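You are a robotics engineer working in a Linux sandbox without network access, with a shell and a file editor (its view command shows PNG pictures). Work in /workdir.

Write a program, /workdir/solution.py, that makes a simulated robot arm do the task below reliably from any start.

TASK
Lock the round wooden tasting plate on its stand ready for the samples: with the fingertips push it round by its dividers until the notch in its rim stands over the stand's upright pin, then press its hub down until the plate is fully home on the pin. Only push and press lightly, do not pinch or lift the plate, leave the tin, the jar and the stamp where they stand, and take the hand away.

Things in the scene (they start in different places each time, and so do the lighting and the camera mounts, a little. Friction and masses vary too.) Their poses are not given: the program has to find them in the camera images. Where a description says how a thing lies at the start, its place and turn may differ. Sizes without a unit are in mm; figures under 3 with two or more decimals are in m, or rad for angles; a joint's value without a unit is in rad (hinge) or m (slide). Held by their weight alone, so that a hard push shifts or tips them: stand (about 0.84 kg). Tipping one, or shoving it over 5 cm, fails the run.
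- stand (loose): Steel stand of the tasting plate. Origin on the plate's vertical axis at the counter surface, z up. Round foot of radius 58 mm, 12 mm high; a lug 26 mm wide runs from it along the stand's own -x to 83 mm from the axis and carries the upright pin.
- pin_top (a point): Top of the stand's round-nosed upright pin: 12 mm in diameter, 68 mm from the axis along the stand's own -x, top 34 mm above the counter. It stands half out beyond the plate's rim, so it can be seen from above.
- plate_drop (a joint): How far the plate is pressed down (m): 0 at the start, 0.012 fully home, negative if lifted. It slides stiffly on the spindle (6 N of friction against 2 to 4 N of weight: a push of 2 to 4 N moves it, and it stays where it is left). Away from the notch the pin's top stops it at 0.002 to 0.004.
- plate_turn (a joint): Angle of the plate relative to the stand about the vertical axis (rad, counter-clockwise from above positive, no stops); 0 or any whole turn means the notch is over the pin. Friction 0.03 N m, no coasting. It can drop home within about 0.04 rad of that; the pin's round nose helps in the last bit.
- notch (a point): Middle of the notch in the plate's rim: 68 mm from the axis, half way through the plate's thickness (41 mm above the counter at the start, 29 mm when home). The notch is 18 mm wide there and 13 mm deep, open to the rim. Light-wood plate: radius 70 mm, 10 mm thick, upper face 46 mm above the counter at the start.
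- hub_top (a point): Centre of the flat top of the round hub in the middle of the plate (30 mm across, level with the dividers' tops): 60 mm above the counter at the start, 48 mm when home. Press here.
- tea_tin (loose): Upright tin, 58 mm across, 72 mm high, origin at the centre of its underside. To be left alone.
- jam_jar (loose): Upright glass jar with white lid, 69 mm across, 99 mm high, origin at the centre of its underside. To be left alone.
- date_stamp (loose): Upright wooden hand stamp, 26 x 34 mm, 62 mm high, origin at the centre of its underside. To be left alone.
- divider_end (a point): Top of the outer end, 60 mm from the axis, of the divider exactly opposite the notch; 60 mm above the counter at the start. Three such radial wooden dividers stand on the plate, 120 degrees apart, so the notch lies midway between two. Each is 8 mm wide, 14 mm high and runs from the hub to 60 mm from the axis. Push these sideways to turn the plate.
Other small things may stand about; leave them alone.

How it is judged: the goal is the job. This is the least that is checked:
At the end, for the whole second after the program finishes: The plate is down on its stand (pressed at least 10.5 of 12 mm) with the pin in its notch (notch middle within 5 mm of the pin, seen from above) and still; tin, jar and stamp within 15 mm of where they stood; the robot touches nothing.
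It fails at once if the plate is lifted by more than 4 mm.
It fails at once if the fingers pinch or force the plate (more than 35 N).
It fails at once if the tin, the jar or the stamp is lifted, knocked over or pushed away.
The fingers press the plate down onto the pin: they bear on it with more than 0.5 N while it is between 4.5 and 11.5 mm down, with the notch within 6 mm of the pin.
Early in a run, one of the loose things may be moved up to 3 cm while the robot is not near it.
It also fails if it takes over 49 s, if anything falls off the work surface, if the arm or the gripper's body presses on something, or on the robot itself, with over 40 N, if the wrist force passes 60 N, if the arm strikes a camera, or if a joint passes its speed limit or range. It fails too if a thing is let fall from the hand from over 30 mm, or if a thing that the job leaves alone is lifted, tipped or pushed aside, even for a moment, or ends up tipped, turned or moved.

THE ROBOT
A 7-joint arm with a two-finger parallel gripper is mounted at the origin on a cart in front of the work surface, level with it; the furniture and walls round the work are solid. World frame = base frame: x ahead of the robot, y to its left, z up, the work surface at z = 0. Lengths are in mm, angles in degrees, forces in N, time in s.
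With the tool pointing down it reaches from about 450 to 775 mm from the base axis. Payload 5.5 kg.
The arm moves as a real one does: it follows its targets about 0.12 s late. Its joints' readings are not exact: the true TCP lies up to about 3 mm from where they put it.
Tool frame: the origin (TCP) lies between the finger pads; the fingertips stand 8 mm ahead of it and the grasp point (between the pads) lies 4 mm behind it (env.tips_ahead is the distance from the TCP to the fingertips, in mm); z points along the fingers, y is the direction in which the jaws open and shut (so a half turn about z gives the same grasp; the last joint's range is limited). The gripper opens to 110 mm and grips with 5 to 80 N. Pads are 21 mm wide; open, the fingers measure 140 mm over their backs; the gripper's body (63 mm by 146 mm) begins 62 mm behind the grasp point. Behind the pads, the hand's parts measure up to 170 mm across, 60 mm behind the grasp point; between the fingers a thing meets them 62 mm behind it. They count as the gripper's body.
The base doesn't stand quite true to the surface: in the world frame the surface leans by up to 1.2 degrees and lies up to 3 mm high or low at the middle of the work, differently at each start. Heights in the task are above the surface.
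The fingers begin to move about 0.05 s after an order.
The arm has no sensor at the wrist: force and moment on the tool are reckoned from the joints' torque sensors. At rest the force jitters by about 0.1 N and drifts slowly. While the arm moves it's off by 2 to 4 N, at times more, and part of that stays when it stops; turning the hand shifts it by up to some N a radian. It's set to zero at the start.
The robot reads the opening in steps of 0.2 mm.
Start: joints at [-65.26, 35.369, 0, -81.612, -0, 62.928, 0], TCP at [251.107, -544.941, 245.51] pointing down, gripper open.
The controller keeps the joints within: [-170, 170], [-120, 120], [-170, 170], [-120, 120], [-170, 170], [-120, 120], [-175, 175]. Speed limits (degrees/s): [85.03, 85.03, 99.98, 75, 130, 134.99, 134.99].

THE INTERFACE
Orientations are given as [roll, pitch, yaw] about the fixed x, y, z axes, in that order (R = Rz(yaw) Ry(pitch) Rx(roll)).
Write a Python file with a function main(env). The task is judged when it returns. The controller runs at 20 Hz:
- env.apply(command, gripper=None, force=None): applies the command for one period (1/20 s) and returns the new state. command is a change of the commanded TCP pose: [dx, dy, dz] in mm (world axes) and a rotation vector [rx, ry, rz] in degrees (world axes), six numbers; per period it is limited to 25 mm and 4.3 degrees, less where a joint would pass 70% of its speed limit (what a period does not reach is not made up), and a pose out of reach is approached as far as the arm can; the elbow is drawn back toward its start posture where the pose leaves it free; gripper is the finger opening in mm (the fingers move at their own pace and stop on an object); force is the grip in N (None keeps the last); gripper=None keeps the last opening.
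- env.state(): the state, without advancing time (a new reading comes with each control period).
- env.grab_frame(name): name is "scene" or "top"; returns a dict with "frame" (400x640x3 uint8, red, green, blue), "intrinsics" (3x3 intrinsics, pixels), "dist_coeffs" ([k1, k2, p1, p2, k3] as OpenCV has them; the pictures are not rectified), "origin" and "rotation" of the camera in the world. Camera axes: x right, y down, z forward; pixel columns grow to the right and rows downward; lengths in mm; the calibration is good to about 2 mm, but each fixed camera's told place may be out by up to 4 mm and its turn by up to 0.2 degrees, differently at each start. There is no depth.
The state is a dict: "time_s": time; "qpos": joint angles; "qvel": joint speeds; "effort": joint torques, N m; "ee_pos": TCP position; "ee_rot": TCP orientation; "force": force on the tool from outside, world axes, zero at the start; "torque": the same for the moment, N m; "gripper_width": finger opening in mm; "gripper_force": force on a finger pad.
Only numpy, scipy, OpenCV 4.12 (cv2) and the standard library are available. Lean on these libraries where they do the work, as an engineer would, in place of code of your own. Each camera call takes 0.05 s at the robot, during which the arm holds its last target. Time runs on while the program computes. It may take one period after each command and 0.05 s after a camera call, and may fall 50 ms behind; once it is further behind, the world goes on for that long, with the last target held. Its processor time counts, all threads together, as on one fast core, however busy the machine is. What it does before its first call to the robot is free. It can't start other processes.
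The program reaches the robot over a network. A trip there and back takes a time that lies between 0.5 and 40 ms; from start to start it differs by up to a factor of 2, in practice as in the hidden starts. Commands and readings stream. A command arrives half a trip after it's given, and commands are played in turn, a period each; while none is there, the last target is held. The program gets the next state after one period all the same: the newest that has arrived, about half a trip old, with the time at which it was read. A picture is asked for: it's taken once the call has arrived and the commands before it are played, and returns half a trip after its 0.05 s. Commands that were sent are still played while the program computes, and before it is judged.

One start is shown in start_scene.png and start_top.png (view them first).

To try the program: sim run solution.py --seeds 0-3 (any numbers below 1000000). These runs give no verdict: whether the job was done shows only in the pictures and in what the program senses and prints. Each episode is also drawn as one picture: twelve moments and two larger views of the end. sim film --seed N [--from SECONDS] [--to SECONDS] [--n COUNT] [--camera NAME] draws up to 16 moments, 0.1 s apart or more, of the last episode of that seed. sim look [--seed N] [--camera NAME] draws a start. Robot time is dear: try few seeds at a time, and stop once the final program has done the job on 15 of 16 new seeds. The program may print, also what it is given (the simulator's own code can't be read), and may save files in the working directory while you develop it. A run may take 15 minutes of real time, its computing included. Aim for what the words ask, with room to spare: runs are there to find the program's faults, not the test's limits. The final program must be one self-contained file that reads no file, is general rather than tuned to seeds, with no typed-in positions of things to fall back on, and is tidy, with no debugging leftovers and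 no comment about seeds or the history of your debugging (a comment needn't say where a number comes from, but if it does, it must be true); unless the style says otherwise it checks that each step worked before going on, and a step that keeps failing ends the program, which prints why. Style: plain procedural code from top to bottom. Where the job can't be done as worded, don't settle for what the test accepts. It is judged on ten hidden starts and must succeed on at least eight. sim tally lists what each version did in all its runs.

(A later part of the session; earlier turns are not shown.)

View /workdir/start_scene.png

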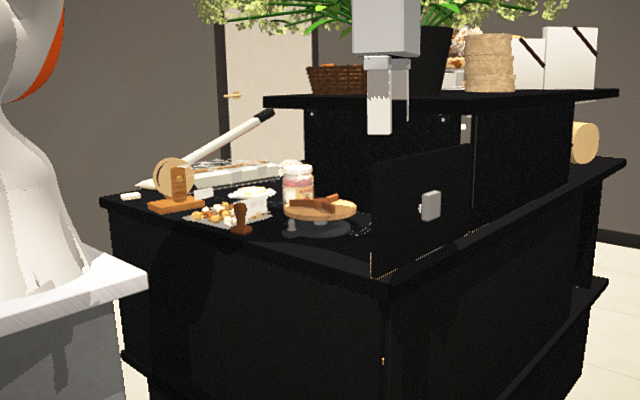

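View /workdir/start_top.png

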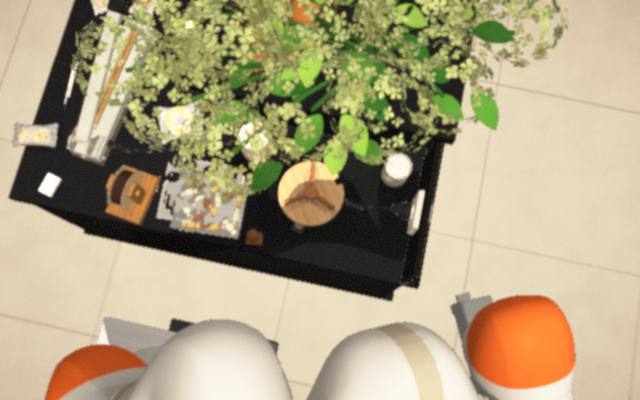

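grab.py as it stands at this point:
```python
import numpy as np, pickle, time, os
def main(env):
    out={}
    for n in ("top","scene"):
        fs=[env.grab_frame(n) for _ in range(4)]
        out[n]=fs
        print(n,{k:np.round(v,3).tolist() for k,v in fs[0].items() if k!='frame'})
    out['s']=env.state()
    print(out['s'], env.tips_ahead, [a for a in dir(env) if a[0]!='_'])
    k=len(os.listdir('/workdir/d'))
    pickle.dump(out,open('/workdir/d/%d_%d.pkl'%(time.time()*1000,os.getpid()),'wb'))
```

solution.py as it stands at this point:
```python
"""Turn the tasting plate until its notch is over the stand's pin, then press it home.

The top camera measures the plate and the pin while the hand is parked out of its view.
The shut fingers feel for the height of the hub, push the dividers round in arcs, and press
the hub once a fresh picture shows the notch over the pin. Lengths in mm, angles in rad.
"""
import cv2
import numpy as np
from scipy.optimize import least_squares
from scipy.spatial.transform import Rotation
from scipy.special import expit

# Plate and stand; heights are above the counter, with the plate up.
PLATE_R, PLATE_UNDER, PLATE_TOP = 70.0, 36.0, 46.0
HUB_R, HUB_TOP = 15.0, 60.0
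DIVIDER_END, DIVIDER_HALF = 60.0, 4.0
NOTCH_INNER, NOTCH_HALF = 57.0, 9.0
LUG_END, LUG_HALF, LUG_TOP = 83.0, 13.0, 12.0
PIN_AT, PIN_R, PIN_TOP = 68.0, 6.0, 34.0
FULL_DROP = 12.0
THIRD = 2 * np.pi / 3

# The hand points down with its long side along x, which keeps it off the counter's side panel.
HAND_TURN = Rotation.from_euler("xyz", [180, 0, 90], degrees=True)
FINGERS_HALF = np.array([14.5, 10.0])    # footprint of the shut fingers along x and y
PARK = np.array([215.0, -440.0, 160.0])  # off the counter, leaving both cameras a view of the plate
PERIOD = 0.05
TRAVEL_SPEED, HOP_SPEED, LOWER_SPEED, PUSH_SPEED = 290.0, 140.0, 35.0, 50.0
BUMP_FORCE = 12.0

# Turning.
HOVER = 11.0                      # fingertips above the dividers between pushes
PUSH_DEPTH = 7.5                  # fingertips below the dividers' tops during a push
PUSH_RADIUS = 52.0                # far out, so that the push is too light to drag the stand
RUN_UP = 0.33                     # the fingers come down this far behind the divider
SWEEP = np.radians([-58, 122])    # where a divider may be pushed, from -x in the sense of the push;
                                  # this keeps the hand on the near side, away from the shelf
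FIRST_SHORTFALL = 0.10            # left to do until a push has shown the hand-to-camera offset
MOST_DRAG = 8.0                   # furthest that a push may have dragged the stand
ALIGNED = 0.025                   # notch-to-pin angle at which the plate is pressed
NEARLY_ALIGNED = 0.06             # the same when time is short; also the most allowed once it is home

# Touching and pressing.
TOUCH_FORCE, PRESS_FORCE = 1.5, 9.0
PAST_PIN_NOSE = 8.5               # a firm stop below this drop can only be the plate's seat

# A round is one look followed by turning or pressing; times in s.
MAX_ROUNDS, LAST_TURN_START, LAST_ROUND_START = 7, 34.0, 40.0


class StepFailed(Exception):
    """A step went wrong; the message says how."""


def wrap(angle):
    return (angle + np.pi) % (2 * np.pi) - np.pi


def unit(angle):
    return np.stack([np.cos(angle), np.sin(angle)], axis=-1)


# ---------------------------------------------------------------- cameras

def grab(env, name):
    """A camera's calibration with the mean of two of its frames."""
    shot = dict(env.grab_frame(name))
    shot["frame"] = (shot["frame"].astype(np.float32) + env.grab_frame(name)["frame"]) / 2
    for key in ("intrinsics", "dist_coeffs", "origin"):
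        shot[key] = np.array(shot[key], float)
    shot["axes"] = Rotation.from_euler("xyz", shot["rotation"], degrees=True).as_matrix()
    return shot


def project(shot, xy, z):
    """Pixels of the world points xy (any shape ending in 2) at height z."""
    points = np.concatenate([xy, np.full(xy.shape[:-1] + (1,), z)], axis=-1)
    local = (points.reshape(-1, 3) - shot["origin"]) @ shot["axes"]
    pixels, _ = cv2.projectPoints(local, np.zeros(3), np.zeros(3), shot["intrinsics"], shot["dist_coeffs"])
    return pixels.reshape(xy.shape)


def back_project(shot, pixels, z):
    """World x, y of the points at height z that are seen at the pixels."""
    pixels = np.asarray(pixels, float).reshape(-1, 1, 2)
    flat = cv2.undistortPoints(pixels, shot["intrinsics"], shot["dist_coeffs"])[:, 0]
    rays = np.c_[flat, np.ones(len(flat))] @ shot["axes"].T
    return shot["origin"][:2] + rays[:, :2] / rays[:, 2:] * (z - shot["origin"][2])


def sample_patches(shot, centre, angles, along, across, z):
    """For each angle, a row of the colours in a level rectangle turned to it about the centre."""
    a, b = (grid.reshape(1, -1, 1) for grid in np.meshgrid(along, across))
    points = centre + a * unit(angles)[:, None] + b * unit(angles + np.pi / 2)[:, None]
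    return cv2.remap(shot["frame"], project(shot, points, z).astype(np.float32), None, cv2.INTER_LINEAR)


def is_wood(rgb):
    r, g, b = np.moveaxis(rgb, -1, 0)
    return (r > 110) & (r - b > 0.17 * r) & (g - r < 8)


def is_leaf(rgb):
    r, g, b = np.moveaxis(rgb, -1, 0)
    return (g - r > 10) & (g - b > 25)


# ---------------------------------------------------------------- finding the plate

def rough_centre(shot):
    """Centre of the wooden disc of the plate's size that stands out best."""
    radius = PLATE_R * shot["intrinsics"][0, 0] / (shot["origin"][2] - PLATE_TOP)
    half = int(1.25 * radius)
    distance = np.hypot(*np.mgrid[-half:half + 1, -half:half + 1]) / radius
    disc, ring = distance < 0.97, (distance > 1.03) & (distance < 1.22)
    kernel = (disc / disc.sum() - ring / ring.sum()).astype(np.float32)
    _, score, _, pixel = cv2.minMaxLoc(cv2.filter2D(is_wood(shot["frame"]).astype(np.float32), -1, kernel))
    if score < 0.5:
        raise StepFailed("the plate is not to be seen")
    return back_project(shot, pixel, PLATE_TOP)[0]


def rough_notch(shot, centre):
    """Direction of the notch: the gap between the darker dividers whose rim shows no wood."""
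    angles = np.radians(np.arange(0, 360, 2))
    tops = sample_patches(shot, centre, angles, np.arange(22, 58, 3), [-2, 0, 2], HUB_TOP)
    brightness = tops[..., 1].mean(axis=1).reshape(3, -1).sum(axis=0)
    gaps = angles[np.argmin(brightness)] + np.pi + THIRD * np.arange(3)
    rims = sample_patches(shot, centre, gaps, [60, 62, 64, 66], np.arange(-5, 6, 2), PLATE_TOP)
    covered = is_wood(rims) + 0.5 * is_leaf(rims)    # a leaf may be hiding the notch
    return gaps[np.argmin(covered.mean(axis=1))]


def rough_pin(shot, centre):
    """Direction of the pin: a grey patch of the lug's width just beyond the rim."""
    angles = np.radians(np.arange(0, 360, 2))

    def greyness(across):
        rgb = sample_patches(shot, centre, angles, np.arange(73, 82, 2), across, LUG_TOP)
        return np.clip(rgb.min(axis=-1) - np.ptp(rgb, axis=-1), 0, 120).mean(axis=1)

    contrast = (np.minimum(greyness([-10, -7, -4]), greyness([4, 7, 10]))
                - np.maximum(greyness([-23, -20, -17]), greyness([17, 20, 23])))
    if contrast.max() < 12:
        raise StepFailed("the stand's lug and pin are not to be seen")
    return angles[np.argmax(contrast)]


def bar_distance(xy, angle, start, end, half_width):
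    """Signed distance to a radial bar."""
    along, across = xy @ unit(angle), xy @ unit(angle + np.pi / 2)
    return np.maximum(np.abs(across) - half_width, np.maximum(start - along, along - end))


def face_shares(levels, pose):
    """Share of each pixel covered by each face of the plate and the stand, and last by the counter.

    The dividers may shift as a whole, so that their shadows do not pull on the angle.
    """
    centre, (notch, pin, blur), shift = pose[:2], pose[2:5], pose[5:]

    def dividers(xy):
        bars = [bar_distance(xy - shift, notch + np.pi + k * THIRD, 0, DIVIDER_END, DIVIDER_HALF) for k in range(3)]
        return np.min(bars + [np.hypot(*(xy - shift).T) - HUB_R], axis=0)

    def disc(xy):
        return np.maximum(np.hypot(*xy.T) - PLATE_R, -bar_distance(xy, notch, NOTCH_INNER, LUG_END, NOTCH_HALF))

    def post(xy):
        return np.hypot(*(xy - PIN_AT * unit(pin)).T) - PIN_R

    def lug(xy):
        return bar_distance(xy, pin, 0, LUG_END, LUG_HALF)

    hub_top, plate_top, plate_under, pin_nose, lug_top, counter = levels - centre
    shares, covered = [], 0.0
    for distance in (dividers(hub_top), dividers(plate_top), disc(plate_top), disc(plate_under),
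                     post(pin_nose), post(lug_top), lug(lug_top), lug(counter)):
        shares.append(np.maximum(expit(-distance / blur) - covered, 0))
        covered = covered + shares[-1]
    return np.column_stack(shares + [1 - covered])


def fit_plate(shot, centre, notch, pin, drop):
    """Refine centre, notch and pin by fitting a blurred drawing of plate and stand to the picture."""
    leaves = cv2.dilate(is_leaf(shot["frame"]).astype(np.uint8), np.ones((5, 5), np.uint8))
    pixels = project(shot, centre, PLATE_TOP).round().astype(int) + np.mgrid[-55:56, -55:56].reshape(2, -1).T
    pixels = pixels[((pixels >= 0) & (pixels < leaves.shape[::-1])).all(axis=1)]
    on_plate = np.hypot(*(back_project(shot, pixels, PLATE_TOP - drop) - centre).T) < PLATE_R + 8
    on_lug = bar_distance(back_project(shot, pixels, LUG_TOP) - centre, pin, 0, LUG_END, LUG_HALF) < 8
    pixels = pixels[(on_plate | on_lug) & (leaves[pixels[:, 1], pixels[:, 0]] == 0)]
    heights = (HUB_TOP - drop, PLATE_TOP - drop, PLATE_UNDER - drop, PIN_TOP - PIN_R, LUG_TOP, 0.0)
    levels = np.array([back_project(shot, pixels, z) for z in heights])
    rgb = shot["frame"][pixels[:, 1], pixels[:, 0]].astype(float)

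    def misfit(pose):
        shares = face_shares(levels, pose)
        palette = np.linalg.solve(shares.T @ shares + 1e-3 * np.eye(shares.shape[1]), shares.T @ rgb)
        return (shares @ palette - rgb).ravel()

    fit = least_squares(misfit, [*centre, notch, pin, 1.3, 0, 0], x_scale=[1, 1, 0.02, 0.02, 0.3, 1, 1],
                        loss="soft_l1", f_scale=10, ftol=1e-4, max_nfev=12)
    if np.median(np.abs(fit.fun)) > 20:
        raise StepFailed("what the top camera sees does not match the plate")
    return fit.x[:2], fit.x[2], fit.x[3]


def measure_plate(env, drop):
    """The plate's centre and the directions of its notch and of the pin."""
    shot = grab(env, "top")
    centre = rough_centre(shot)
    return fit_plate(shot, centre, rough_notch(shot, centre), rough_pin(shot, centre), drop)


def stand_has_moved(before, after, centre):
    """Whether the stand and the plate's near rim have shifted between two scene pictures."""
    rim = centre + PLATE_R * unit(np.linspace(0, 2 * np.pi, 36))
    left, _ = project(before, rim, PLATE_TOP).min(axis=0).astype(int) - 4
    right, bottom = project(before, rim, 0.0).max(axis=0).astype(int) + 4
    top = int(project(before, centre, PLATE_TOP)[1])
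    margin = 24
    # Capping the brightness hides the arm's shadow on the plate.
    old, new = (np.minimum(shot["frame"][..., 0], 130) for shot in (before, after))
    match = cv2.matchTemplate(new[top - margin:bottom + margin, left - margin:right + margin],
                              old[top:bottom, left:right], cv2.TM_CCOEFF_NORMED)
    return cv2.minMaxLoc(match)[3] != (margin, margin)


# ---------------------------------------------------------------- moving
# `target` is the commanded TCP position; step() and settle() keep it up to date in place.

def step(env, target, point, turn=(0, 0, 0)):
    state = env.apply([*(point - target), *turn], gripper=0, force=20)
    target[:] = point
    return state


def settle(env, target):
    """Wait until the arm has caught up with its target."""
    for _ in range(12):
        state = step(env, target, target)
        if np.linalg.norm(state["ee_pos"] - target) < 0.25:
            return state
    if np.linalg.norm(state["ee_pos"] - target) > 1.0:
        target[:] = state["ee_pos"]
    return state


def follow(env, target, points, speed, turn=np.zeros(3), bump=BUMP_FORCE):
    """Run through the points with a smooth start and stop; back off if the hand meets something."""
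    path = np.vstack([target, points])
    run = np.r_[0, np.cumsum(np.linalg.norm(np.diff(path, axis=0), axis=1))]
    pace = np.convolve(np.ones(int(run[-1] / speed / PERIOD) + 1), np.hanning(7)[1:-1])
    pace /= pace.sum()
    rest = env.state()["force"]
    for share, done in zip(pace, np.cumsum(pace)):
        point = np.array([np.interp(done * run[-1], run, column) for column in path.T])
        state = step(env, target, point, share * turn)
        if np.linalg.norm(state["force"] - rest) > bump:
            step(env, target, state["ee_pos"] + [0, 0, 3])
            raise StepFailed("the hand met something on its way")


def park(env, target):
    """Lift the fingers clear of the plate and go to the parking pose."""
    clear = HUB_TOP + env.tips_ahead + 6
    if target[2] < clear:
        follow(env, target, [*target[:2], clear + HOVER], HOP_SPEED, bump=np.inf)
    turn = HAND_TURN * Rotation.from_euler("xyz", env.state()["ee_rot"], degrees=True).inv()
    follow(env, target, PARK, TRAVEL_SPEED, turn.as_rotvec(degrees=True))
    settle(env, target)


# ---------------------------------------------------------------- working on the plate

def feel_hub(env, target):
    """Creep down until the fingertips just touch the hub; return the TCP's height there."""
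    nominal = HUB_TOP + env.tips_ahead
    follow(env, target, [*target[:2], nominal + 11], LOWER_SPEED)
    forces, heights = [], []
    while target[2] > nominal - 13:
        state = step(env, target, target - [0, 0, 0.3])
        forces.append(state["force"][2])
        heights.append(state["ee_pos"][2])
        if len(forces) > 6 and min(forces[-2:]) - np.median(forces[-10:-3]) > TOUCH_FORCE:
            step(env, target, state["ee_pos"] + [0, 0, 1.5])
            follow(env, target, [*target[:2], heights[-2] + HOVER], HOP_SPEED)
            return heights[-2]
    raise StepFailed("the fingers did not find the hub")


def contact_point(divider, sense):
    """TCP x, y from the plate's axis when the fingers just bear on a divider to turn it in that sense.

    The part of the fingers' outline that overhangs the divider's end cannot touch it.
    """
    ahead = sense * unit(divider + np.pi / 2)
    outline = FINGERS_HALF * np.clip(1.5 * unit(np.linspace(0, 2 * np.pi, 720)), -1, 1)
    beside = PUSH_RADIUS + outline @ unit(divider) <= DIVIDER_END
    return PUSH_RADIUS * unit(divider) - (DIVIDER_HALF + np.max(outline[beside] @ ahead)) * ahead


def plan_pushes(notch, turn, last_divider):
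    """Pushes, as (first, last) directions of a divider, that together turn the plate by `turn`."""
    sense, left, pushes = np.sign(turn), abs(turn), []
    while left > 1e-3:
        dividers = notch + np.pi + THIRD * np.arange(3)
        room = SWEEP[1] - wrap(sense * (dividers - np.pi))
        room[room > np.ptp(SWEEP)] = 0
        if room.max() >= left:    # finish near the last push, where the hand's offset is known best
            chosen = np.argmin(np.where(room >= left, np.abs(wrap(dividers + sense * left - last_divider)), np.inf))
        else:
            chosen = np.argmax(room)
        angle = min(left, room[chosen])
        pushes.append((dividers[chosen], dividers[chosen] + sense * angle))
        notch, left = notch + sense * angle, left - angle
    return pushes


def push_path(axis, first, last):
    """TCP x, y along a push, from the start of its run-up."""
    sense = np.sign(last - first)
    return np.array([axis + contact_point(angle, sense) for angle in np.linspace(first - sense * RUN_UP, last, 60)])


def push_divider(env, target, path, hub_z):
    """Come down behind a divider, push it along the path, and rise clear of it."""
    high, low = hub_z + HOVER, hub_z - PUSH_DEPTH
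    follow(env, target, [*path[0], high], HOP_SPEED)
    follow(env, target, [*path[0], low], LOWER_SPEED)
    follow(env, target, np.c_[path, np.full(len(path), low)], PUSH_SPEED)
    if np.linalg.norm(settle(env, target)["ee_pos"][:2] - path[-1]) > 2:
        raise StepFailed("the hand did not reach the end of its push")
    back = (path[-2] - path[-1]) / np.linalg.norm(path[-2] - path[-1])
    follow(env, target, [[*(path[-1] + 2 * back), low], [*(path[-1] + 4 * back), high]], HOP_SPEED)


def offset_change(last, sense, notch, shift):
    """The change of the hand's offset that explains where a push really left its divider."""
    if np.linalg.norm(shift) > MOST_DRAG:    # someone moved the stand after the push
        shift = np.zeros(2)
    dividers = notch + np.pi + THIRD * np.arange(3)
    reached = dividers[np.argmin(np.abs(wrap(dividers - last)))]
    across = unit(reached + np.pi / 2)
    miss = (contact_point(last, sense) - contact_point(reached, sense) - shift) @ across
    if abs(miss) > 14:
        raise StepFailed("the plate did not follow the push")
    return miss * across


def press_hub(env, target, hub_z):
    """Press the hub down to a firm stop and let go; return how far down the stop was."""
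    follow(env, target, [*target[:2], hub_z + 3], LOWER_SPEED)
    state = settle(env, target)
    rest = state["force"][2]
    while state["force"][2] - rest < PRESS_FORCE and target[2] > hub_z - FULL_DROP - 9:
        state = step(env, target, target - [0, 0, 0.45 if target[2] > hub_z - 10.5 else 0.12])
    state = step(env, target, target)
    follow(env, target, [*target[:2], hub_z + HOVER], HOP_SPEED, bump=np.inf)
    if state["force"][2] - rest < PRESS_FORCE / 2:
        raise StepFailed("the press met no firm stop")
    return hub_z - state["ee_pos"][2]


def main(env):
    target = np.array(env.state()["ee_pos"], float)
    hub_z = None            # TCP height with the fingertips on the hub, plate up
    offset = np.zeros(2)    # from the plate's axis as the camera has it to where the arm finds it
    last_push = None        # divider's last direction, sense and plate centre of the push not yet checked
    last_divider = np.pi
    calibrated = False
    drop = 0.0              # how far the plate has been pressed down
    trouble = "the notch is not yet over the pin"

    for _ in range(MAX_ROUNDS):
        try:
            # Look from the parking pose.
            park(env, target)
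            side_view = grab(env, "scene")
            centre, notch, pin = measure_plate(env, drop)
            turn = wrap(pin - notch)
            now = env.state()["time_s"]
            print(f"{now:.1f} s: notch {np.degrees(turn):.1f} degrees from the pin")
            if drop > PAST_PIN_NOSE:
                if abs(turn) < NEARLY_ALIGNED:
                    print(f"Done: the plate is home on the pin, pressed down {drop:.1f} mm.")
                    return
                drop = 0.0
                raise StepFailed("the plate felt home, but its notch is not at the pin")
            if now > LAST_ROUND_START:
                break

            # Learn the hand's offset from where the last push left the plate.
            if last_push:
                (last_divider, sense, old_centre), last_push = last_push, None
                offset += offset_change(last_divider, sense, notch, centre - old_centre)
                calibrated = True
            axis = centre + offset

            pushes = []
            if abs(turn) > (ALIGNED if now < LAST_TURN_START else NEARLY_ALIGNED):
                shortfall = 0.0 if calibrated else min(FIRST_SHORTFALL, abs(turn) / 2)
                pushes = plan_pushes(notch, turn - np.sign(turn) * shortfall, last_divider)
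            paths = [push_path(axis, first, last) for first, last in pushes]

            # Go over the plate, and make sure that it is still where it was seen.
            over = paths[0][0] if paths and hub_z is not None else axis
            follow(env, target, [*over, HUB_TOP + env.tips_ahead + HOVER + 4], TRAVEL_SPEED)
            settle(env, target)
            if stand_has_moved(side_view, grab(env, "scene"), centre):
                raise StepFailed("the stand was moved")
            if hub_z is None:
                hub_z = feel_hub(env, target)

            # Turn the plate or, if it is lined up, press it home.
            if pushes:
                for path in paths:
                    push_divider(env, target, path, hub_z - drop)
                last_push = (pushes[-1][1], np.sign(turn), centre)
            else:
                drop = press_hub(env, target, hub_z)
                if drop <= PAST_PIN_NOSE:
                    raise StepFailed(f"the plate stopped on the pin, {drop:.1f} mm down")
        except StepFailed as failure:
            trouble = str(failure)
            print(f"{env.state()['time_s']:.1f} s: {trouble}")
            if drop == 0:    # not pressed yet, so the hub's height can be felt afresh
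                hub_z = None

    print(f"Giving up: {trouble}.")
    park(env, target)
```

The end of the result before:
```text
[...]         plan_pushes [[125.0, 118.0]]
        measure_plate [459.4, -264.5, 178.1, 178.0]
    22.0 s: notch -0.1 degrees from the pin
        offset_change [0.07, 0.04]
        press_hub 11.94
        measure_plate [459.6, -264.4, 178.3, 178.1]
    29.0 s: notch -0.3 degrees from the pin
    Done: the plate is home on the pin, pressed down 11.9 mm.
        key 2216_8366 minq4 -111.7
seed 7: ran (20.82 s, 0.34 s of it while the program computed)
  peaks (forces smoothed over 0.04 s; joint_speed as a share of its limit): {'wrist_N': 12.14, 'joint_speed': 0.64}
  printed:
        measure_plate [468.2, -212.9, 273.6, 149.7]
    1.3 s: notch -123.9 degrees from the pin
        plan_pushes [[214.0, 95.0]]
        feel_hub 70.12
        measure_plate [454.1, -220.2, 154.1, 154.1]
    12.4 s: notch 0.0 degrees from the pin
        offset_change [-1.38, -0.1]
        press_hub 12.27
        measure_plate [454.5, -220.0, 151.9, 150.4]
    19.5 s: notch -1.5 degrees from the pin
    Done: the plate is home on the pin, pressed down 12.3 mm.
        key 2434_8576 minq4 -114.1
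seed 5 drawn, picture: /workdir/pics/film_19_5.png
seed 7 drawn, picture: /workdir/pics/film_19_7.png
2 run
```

```bash
cd /workdir; sim run solution.py --seeds 100-107
```

```text
seed 100: ran (48.83 s, 0.31 s of it while the program computed)
  peaks (forces smoothed over 0.04 s; joint_speed as a share of its limit): {'wrist_N': 3.36, 'joint_speed': 0.64}
  printed:
    1.3 s: notch 48.1 degrees from the pin
    10.6 s: notch -121.2 degrees from the pin
    18.5 s: notch 115.5 degrees from the pin
    28.9 s: notch -121.6 degrees from the pin
    36.8 s: notch 119.0 degrees from the pin
    47.2 s: notch 0.0 degrees from the pin
    Giving up: the notch is not yet over the pin.
seed 101: ran (30.16 s, 0.22 s of it while the program computed)
  peaks (forces smoothed over 0.04 s; joint_speed as a share of its limit): {'wrist_N': 14.59, 'joint_speed': 0.64}
  printed:
    1.2 s: notch 117.6 degrees from the pin
    12.7 s: notch 126.1 degrees from the pin
    21.2 s: notch -0.7 degrees from the pin
    28.9 s: notch -1.0 degrees from the pin
    Done: the plate is home on the pin, pressed down 12.6 mm.
seed 102: ran (33.12 s, 0.23 s of it while the program computed)
  peaks (forces smoothed over 0.04 s; joint_speed as a share of its limit): {'wrist_N': 15.4, 'joint_speed': 0.64}
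  printed:
    1.2 s: notch 128.3 degrees from the pin
    3.1 s: the stand was moved
    5.2 s: notch 128.5 degrees from the pin
    19.0 s: notch 9.5 degrees from the pin
    24.6 s: notch -0.6 degrees from the pin
    31.8 s: notch -1.0 degrees from the pin
    Done: the plate is home on the pin, pressed down 12.0 mm.
seed 103: ran (28.68 s, 0.17 s of it while the program computed)
  peaks (forces smoothed over 0.04 s; joint_speed as a share of its limit): {'wrist_N': 13.97, 'joint_speed': 0.64}
  printed:
    1.2 s: notch 79.5 degrees from the pin
    2.9 s: the stand was moved
    4.8 s: notch 79.7 degrees from the pin
    14.8 s: notch 7.7 degrees from the pin
    20.3 s: notch -0.8 degrees from the pin
    27.4 s: notch -1.0 degrees from the pin
    Done: the plate is home on the pin, pressed down 12.2 mm.
seed 104: ran (29.64 s, 0.07 s of it while the program computed)
  peaks (forces smoothed over 0.04 s; joint_speed as a share of its limit): {'wrist_N': 14.5, 'joint_speed': 0.64}
  printed:
    1.2 s: notch -144.7 degrees from the pin
    15.4 s: notch -10.6 degrees from the pin
    21.3 s: notch -0.9 degrees from the pin
    28.3 s: notch -0.4 degrees from the pin
    Done: the plate is home on the pin, pressed down 12.0 mm.
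seed 105: ran (47.05 s, 0.42 s of it while the program computed)
  peaks (forces smoothed over 0.04 s; joint_speed as a share of its limit): {'wrist_N': 13.72, 'joint_speed': 0.64}
  printed:
    1.3 s: notch 89.0 degrees from the pin
    3.2 s: the stand was moved
    5.4 s: notch 88.4 degrees from the pin
    15.8 s: notch -114.4 degrees from the pin
    27.0 s: notch -113.9 degrees from the pin
    38.2 s: notch 2.0 degrees from the pin
    45.8 s: notch 1.6 degrees from the pin
    Done: the plate is home on the pin, pressed down 12.1 mm.
seed 106: ran (24.02 s)
  peaks (forces smoothed over 0.04 s; joint_speed as a share of its limit): {'wrist_N': 12.97, 'joint_speed': 0.64}
  printed:
    1.2 s: notch 49.6 degrees from the pin
    10.4 s: notch 7.7 degrees from the pin
    15.8 s: notch 1.1 degrees from the pin
    22.7 s: notch 1.4 degrees from the pin
    Done: the plate is home on the pin, pressed down 11.7 mm.
seed 107: ran (28.2 s, 0.05 s of it while the program computed)
  peaks (forces smoothed over 0.04 s; joint_speed as a share of its limit): {'wrist_N': 15.34, 'joint_speed': 0.64}
  printed:
    1.2 s: notch -177.2 degrees from the pin
    15.3 s: notch -6.7 degrees from the pin
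    20.4 s: notch -0.3 degrees from the pin
    26.9 s: notch -0.6 degrees from the pin
    Done: the plate is home on the pin, pressed down 11.7 mm.
seed 100 drawn, picture: /workdir/pics/film_27_100.png
seed 101 drawn, picture: /workdir/pics/film_27_101.png
seed 102 drawn, picture: /workdir/pics/film_27_102.png
seed 103 drawn, picture: /workdir/pics/film_27_103.png
seed 104 drawn, picture: /workdir/pics/film_27_104.png
seed 105 drawn, picture: /workdir/pics/film_27_105.png
seed 106 drawn, picture: /workdir/pics/film_27_106.png
seed 107 drawn, picture: /workdir/pics/film_27_107.png
8 run
```

```bash
cd /workdir; cat > grab.py <<'E'
import pickle
def main(env):
    out={'top':[env.grab_frame('top') for _ in range(2)]}
    key='%.0f'%(out['top'][0]['origin'][0]*100); print(key)
    pickle.dump(out,open('/workdir/d/g_%s.pkl'%key,'wb'))
E
sim run grab.py --seeds 100,101,105 | grep -v peaks; cat > nt.py <<'E'
import pickle,glob,numpy as np,cv2,solution as S,sys
class E:
    def __init__(s,f): s.f=list(f)
    def grab_frame(s,n): return s.f.pop(0)
T=[]
for f in sorted(glob.glob('d/g_*.pkl')):
    sh=S.grab(E(pickle.load(open(f,'rb'))['top']),'')
    c=S.rough_centre(sh);u,v=S.project(sh,c,46).astype(int)
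    im=sh['frame'][v-50:v+50,u-50:u+50]
    m=np.dstack([S.is_wood(im)*255,S.is_leaf(im)*255,im[...,0]*0])
    print(f,c,np.degrees(S.rough_notch(sh,c))%360,im[50,20:80:8].round().tolist())
    T.append(cv2.resize(np.vstack([im,m]).astype(np.uint8)[...,::-1],None,fx=5,fy=5,interpolation=cv2.INTER_NEAREST))
cv2.imwrite('top.png',np.hstack(T))
E
python3 nt.py
```

View /workdir/top.png

View /workdir/pics/film_27_100.png

```text
seed 100: ran (1.42 s)
  printed:
    20211
seed 101: ran (1.42 s)
  printed:
    17360
seed 105: ran (1.42 s)
  printed:
    21711
3 run
Traceback (most recent call last):
  File "/workdir/nt.py", line 1, in <module>
    import pickle,glob,numpy as np,cv2,solution as S,sys
  File "/workdir/solution.py", line 9, in <module>
    from scipy.optimize import least_squares
  File "scipy/linalg/_cythonized_array_utils.pyx", line 11, in init scipy.linalg._cythonized_array_utils
  File "/workdir/nt.py", line 7, in <module>
    sh=S.grab(E(pickle.load(open(f,'rb'))['top']),'')
       ^^^^^^
AttributeError: module 'solution' has no attribute 'grab' (consider renaming '/workdir/solution.py' if it has the same name as a library you intended to import)
```

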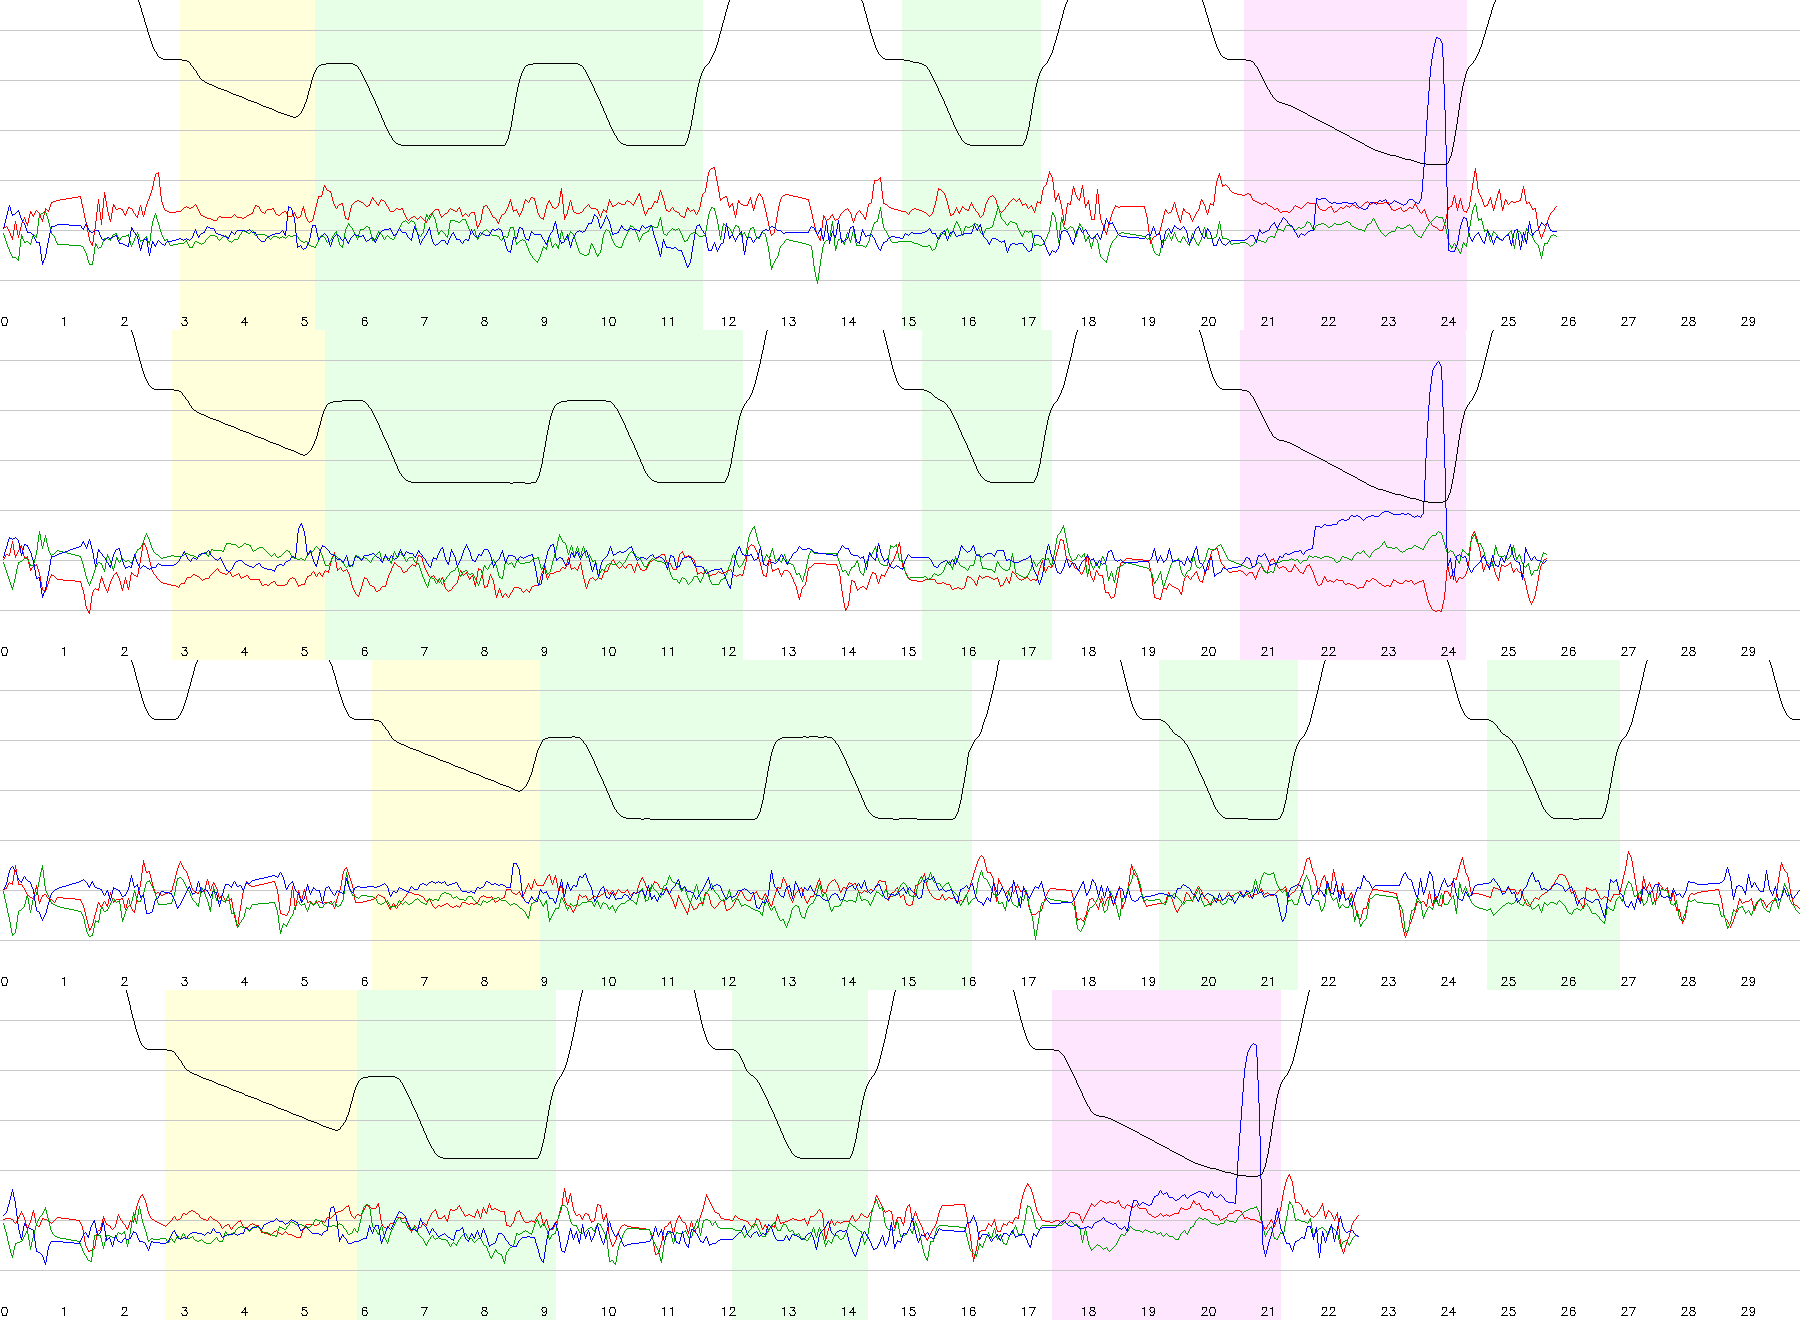

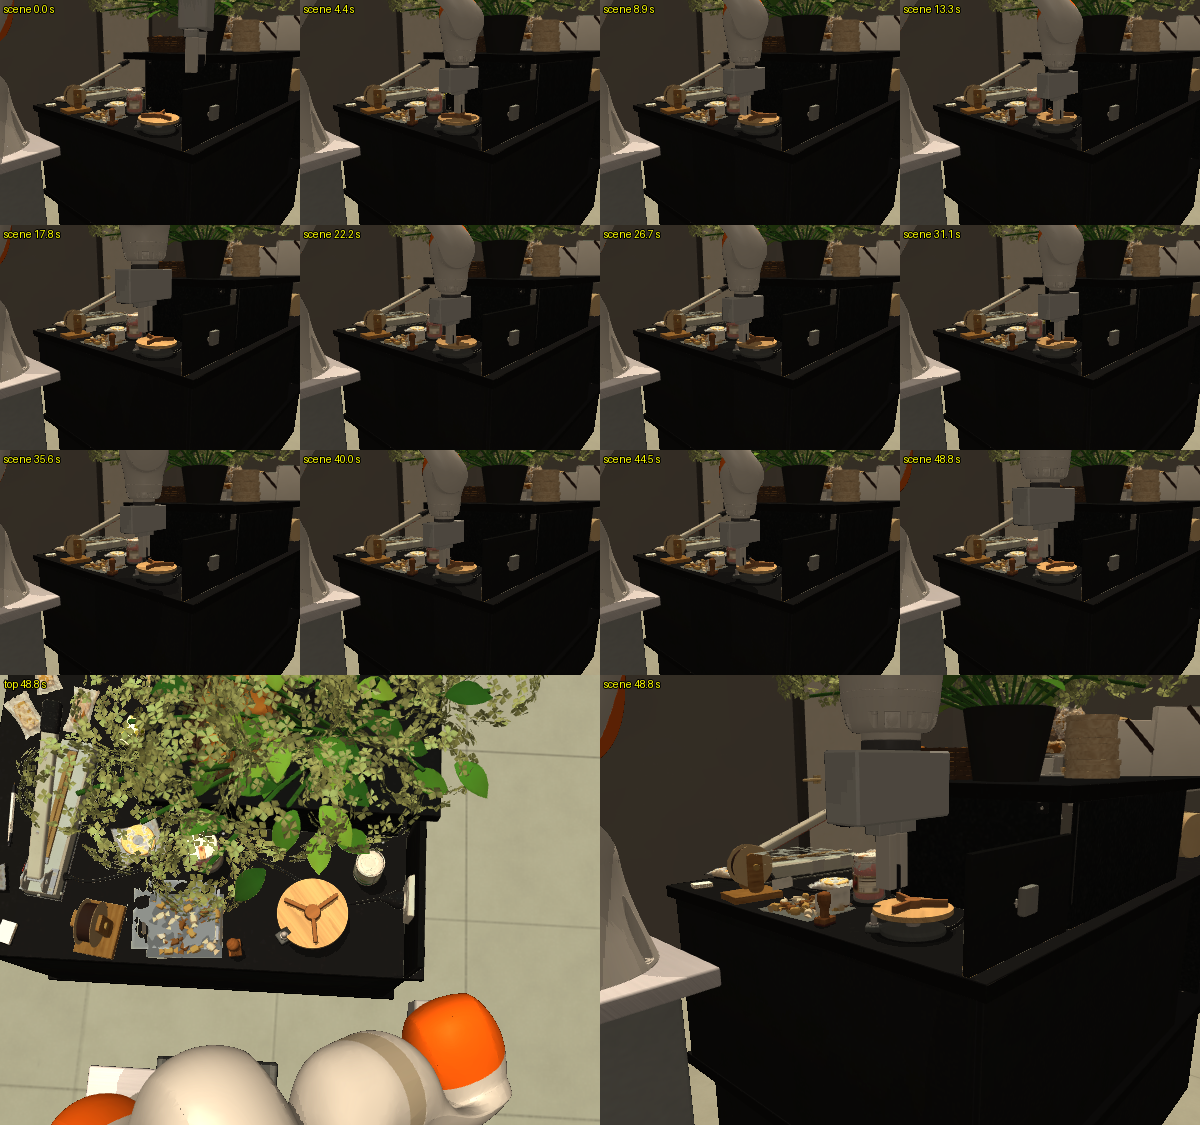

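```bash
cd /workdir; mv nt.py notchview.py; rm -rf __pycache__; python3 notchview.py
```

View /workdir/top.png

```text
d/g_17360.pkl [ 479.56143855 -177.85976834] 92.0 [[74.0, 94.0, 40.0], [241.0, 202.0, 130.0], [252.0, 232.0, 160.0], [234.0, 158.0, 93.0], [211.0, 135.0, 80.0], [188.0, 134.0, 86.0], [208.0, 136.0, 83.0], [238.0, 189.0, 122.0]]
d/g_20211.pkl [ 449.84122517 -275.20177592] 80.0 [[248.0, 214.0, 136.0], [248.0, 222.0, 140.0], [246.0, 205.0, 130.0], [185.0, 126.0, 75.0], [227.0, 150.0, 86.0], [208.0, 135.0, 79.0], [228.0, 176.0, 108.0], [246.0, 222.0, 140.0]]
d/g_21711.pkl [ 509.79568046 -182.69164898] 335.99999999999994 [[54.0, 105.0, 36.0], [55.0, 112.0, 39.0], [250.0, 218.0, 149.0], [243.0, 172.0, 100.0], [242.0, 172.0, 100.0], [176.0, 122.0, 75.0], [180.0, 124.0, 78.0], [207.0, 154.0, 100.0]]
```

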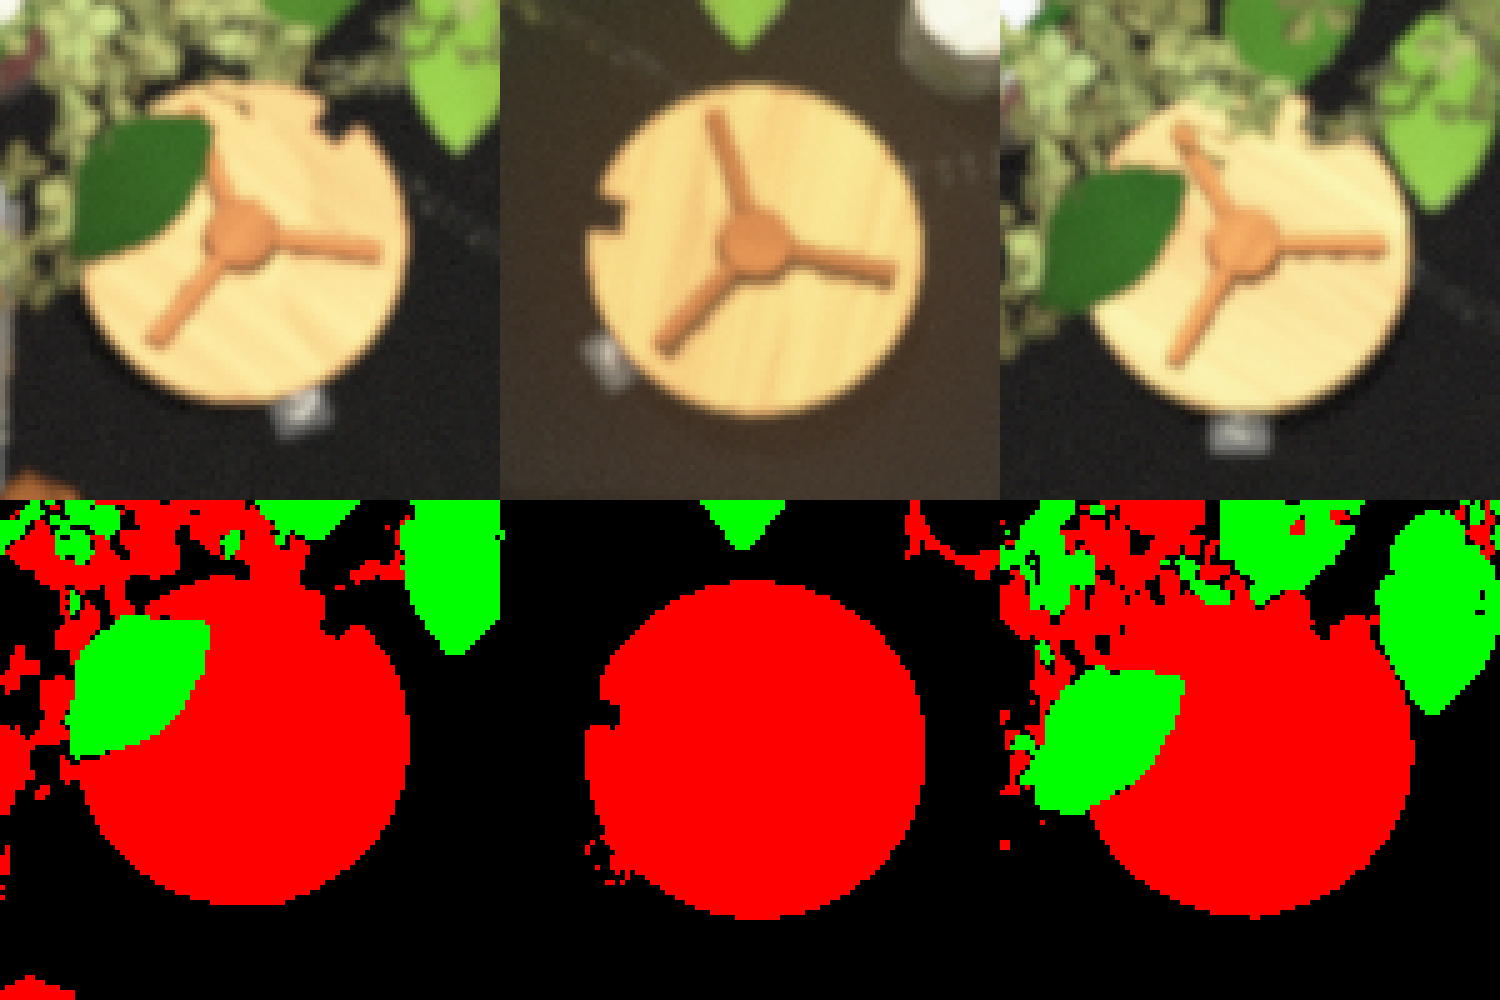

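```bash
cd /workdir; sim run grab.py --seeds 200-231 | tail -1; python3 - <<'E'
s=open('solution.py').read()
def rep(a,b):
    global s
    assert s.count(a)==1,a
    s=s.replace(a,b)
a=s.index("def is_wood"); b=s.index("# ---------------------------------------------------------------- finding")
s=s[:a]+'''def is_foliage(rgb):
    """Green leaves and the duller, olive flowers that hang over the counter."""
    r, g, b = np.moveaxis(rgb, -1, 0)
    return (g - b > 25) & ((g - r > 10) | ((g - r > -6) & (r < 200)))


def is_wood(rgb):
    r, g, b = np.moveaxis(rgb, -1, 0)
    return (r > 130) & (r - b > 0.2 * r) & ~is_foliage(rgb)


'''+s[b:]
a=s.index("def rough_notch"); b=s.index("def rough_pin")
s=s[:a]+'''def rough_gap(shot, centre):
    """Direction of one of the three gaps between the dividers, which are redder than the plate."""
    angles = np.radians(np.arange(0, 360, 2))
    tops = sample_patches(shot, centre, angles, np.arange(22, 58, 3), [-2, 0, 2], HUB_TOP)
    redness = np.where(is_wood(tops), tops[..., 0] - tops[..., 1], np.nan)
    redness = np.nan_to_num(redness - np.nanmedian(redness))
    return angles[np.argmax(redness.mean(axis=1).reshape(3, -1).sum(axis=0))] + np.pi


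def notch_votes(shot, centre, gaps, drop):
    """For each gap, from +1 (counter or steel shows at its rim) through 0 (hidden) to -1 (wood)."""
    plate = sample_patches(shot, centre, gaps, np.arange(28, 54, 3), np.arange(-8, 9, 4), PLATE_TOP - drop)
    rims = sample_patches(shot, centre, gaps, [62, 64, 66], [-3, -1, 1, 3], PLATE_TOP - drop)
    plate_yellow = np.median((plate[..., 1] - plate[..., 2])[is_wood(plate)])
    solid = np.clip(((rims[..., 1] - rims[..., 2]) / plate_yellow - 0.55) / 0.25, -1, 1)
    hidden = is_foliage(rims) | ((solid > 0) & ~is_wood(rims))
    return np.where(hidden, 0, -solid).mean(axis=1)


'''+s[b:]
rep("is_leaf(shot","is_foliage(shot")
a=s.index("def measure_plate"); b=s.index("def stand_has_moved")
s=s[:a]+'''def measure_plate(env, expected_notch, votes, drop):
    """The plate's centre, the directions of its notch and of the pin, and the votes for the notch.

    Foliage can hide the notch, so the votes are summed over all looks. They are kept for the
    three gaps counter-clockwise, starting at the one that is taken for the notch.
    """
    shot = grab(env, "top")
    centre = rough_centre(shot)
    centre, gap, pin = fit_plate(shot, centre, rough_gap(shot, centre), rough_pin(shot, centre), None, drop)
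    gaps = gap + THIRD * (round((expected_notch - gap) / THIRD) + np.arange(3))
    votes = votes + notch_votes(shot, centre, gaps, drop)
    best = np.argmax(votes)
    centre, notch, pin = fit_plate(shot, centre, gaps[best], pin, NOTCH_INNER, drop)
    return centre, notch, pin, np.roll(votes, -best)


'''+s[b:]
rep("pin), None, drop)","pin), PLATE_R, drop)") if False else None
s=s.replace("rough_pin(shot, centre), None, drop)","rough_pin(shot, centre), drop, notched=False)").replace("pin, NOTCH_INNER, drop)\n    return centre","pin, drop, notched=True)\n    return centre")
rep("def face_shares(levels, pose):","def face_shares(levels, pose, notched):")
rep("""        return np.maximum(np.hypot(*xy.T) - PLATE_R, -bar_distance(xy, notch, NOTCH_INNER, LUG_END, NOTCH_HALF))
""","""        rim = np.hypot(*xy.T) - PLATE_R
        return np.maximum(rim, -bar_distance(xy, notch, NOTCH_INNER, LUG_END, NOTCH_HALF)) if notched else rim
""")
rep("def fit_plate(shot, centre, notch, pin, drop):","def fit_plate(shot, centre, notch, pin, drop, notched):")
rep("face_shares(levels, pose)\n","face_shares(levels, pose, notched)\n")
rep("centre, notch, pin = measure_plate(env, drop)","centre, notch, pin, votes = measure_plate(env, notch, votes, drop)")
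rep("""    last_divider = np.pi
""","""    notch, votes = 0.0, np.zeros(3)
    last_divider = np.pi
""")
rep("""                for path in paths:
                    push_divider(env, target, path, hub_z - drop)
""","""                for (first, last), path in zip(pushes, paths):
                    push_divider(env, target, path, hub_z - drop)
                    notch += last - first
""")
rep("""            if drop == 0:""","""            votes = np.zeros(3)    # the plate may not be turned as far as reckoned
            if drop == 0:""")
open('solution.py','w').write(s)
E
cat > notchview.py <<'E'
import pickle,glob,numpy as np,cv2,solution as S,sys,time
np.set_printoptions(precision=2,suppress=True)
class E:
    def __init__(s,f): s.f=list(f)
    def grab_frame(s,n): return s.f.pop(0)
T=[]
fr=[(f,pickle.load(open(f,'rb'))['top'][:2],0) for f in sorted(glob.glob('d/g_*.pkl')+glob.glob('d/s?.pkl'))]
n0=len(fr)
for f in sorted(glob.glob('d/run_*')):
    sh=[s[2] for s in pickle.load(open(f,'rb'))[1] if s[0]=='top']
    fr+=[(f,sh[-6:-4],0),(f,sh[-4:-2],0),(f,sh[-2:],12)]
for i,(f,F,drop) in enumerate(fr):
    sh=S.grab(E(F),''); t=time.process_time()
    c,n,p,v=S.measure_plate(E(F),0,np.zeros(3),drop); t=time.process_time()-t
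    c0=S.rough_centre(sh)
    print(i,c.round(),'rough %.1f %.0f %.0f'%(np.linalg.norm(c-c0),np.degrees(S.wrap(3*(S.rough_gap(sh,c0)-n))/3),np.degrees(S.wrap(S.rough_pin(sh,c0)-p))),(np.degrees([n,p])%360).round(1),v,'%.2f'%t)
    if i>=n0: continue
    u,w=S.project(sh,c,46).astype(int)
    im=sh['frame'][w-50:w+50,u-50:u+50].astype(np.uint8)[...,::-1]
    im=cv2.resize(im,None,fx=2.4,fy=2.4,interpolation=cv2.INTER_CUBIC)
    for xy,z,col in [(c,60,(0,0,0)),(c+63*S.unit(n),46,(255,0,255)),(c+76*S.unit(p),12,(0,0,255))]+[(c+55*S.unit(n+np.pi+k*S.THIRD),60,(255,0,0)) for k in range(3)]:
        q=(S.project(sh,xy,z)-[u-50,w-50]+.5)*2.4; cv2.circle(im,tuple(q.astype(int).tolist()),2,col,-1)
    cv2.putText(im,str(i),(2,235),0,.5,(255,255,255)); T.append(im)
T+=[T[0]*0]*(-len(T)%8)
cv2.imwrite('top.png',np.vstack([np.hstack(T[i:i+8]) for i in range(0,len(T),8)]))
E
OMP_NUM_THREADS=1 python3 notchview.py
```

View /workdir/top.png

```text
32 run
0 [ 520. -231.] rough 3.2 -1 2 [309.2 219.7] [ 0.96 -1.   -1.  ] 0.14
1 [ 464. -171.] rough 1.9 -2 -0 [ 59.9 184.3] [ 0. -1. -1.] 0.26
2 [ 486. -173.] rough 2.5 -1 -0 [328.8 206.4] [ 1.  0. -1.] 0.12
3 [ 486. -292.] rough 2.5 1 0 [ 57.1 185.6] [ 1. -1. -1.] 0.13
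Traceback (most recent call last):
  File "/workdir/notchview.py", line 14, in <module>
    c,n,p,v=S.measure_plate(E(F),0,np.zeros(3),drop); t=time.process_time()-t
            ~~~~~~~~~~~~~~~^^^^^^^^^^^^^^^^^^^^^^^^^
  File "/workdir/solution.py", line 226, in measure_plate
    centre, gap, pin = fit_plate(shot, centre, rough_gap(shot, centre), rough_pin(shot, centre), drop, notched=False)
                       ~~~~~~~~~^^^^^^^^^^^^^^^^^^^^^^^^^^^^^^^^^^^^^^^^^^^^^^^^^^^^^^^^^^^^^^^^^^^^^^^^^^^^^^^^^^^^^
  File "/workdir/solution.py", line 214, in fit_plate
    raise StepFailed("what the top camera sees does not match the plate")
solution.StepFailed: what the top camera sees does not match the plate
```

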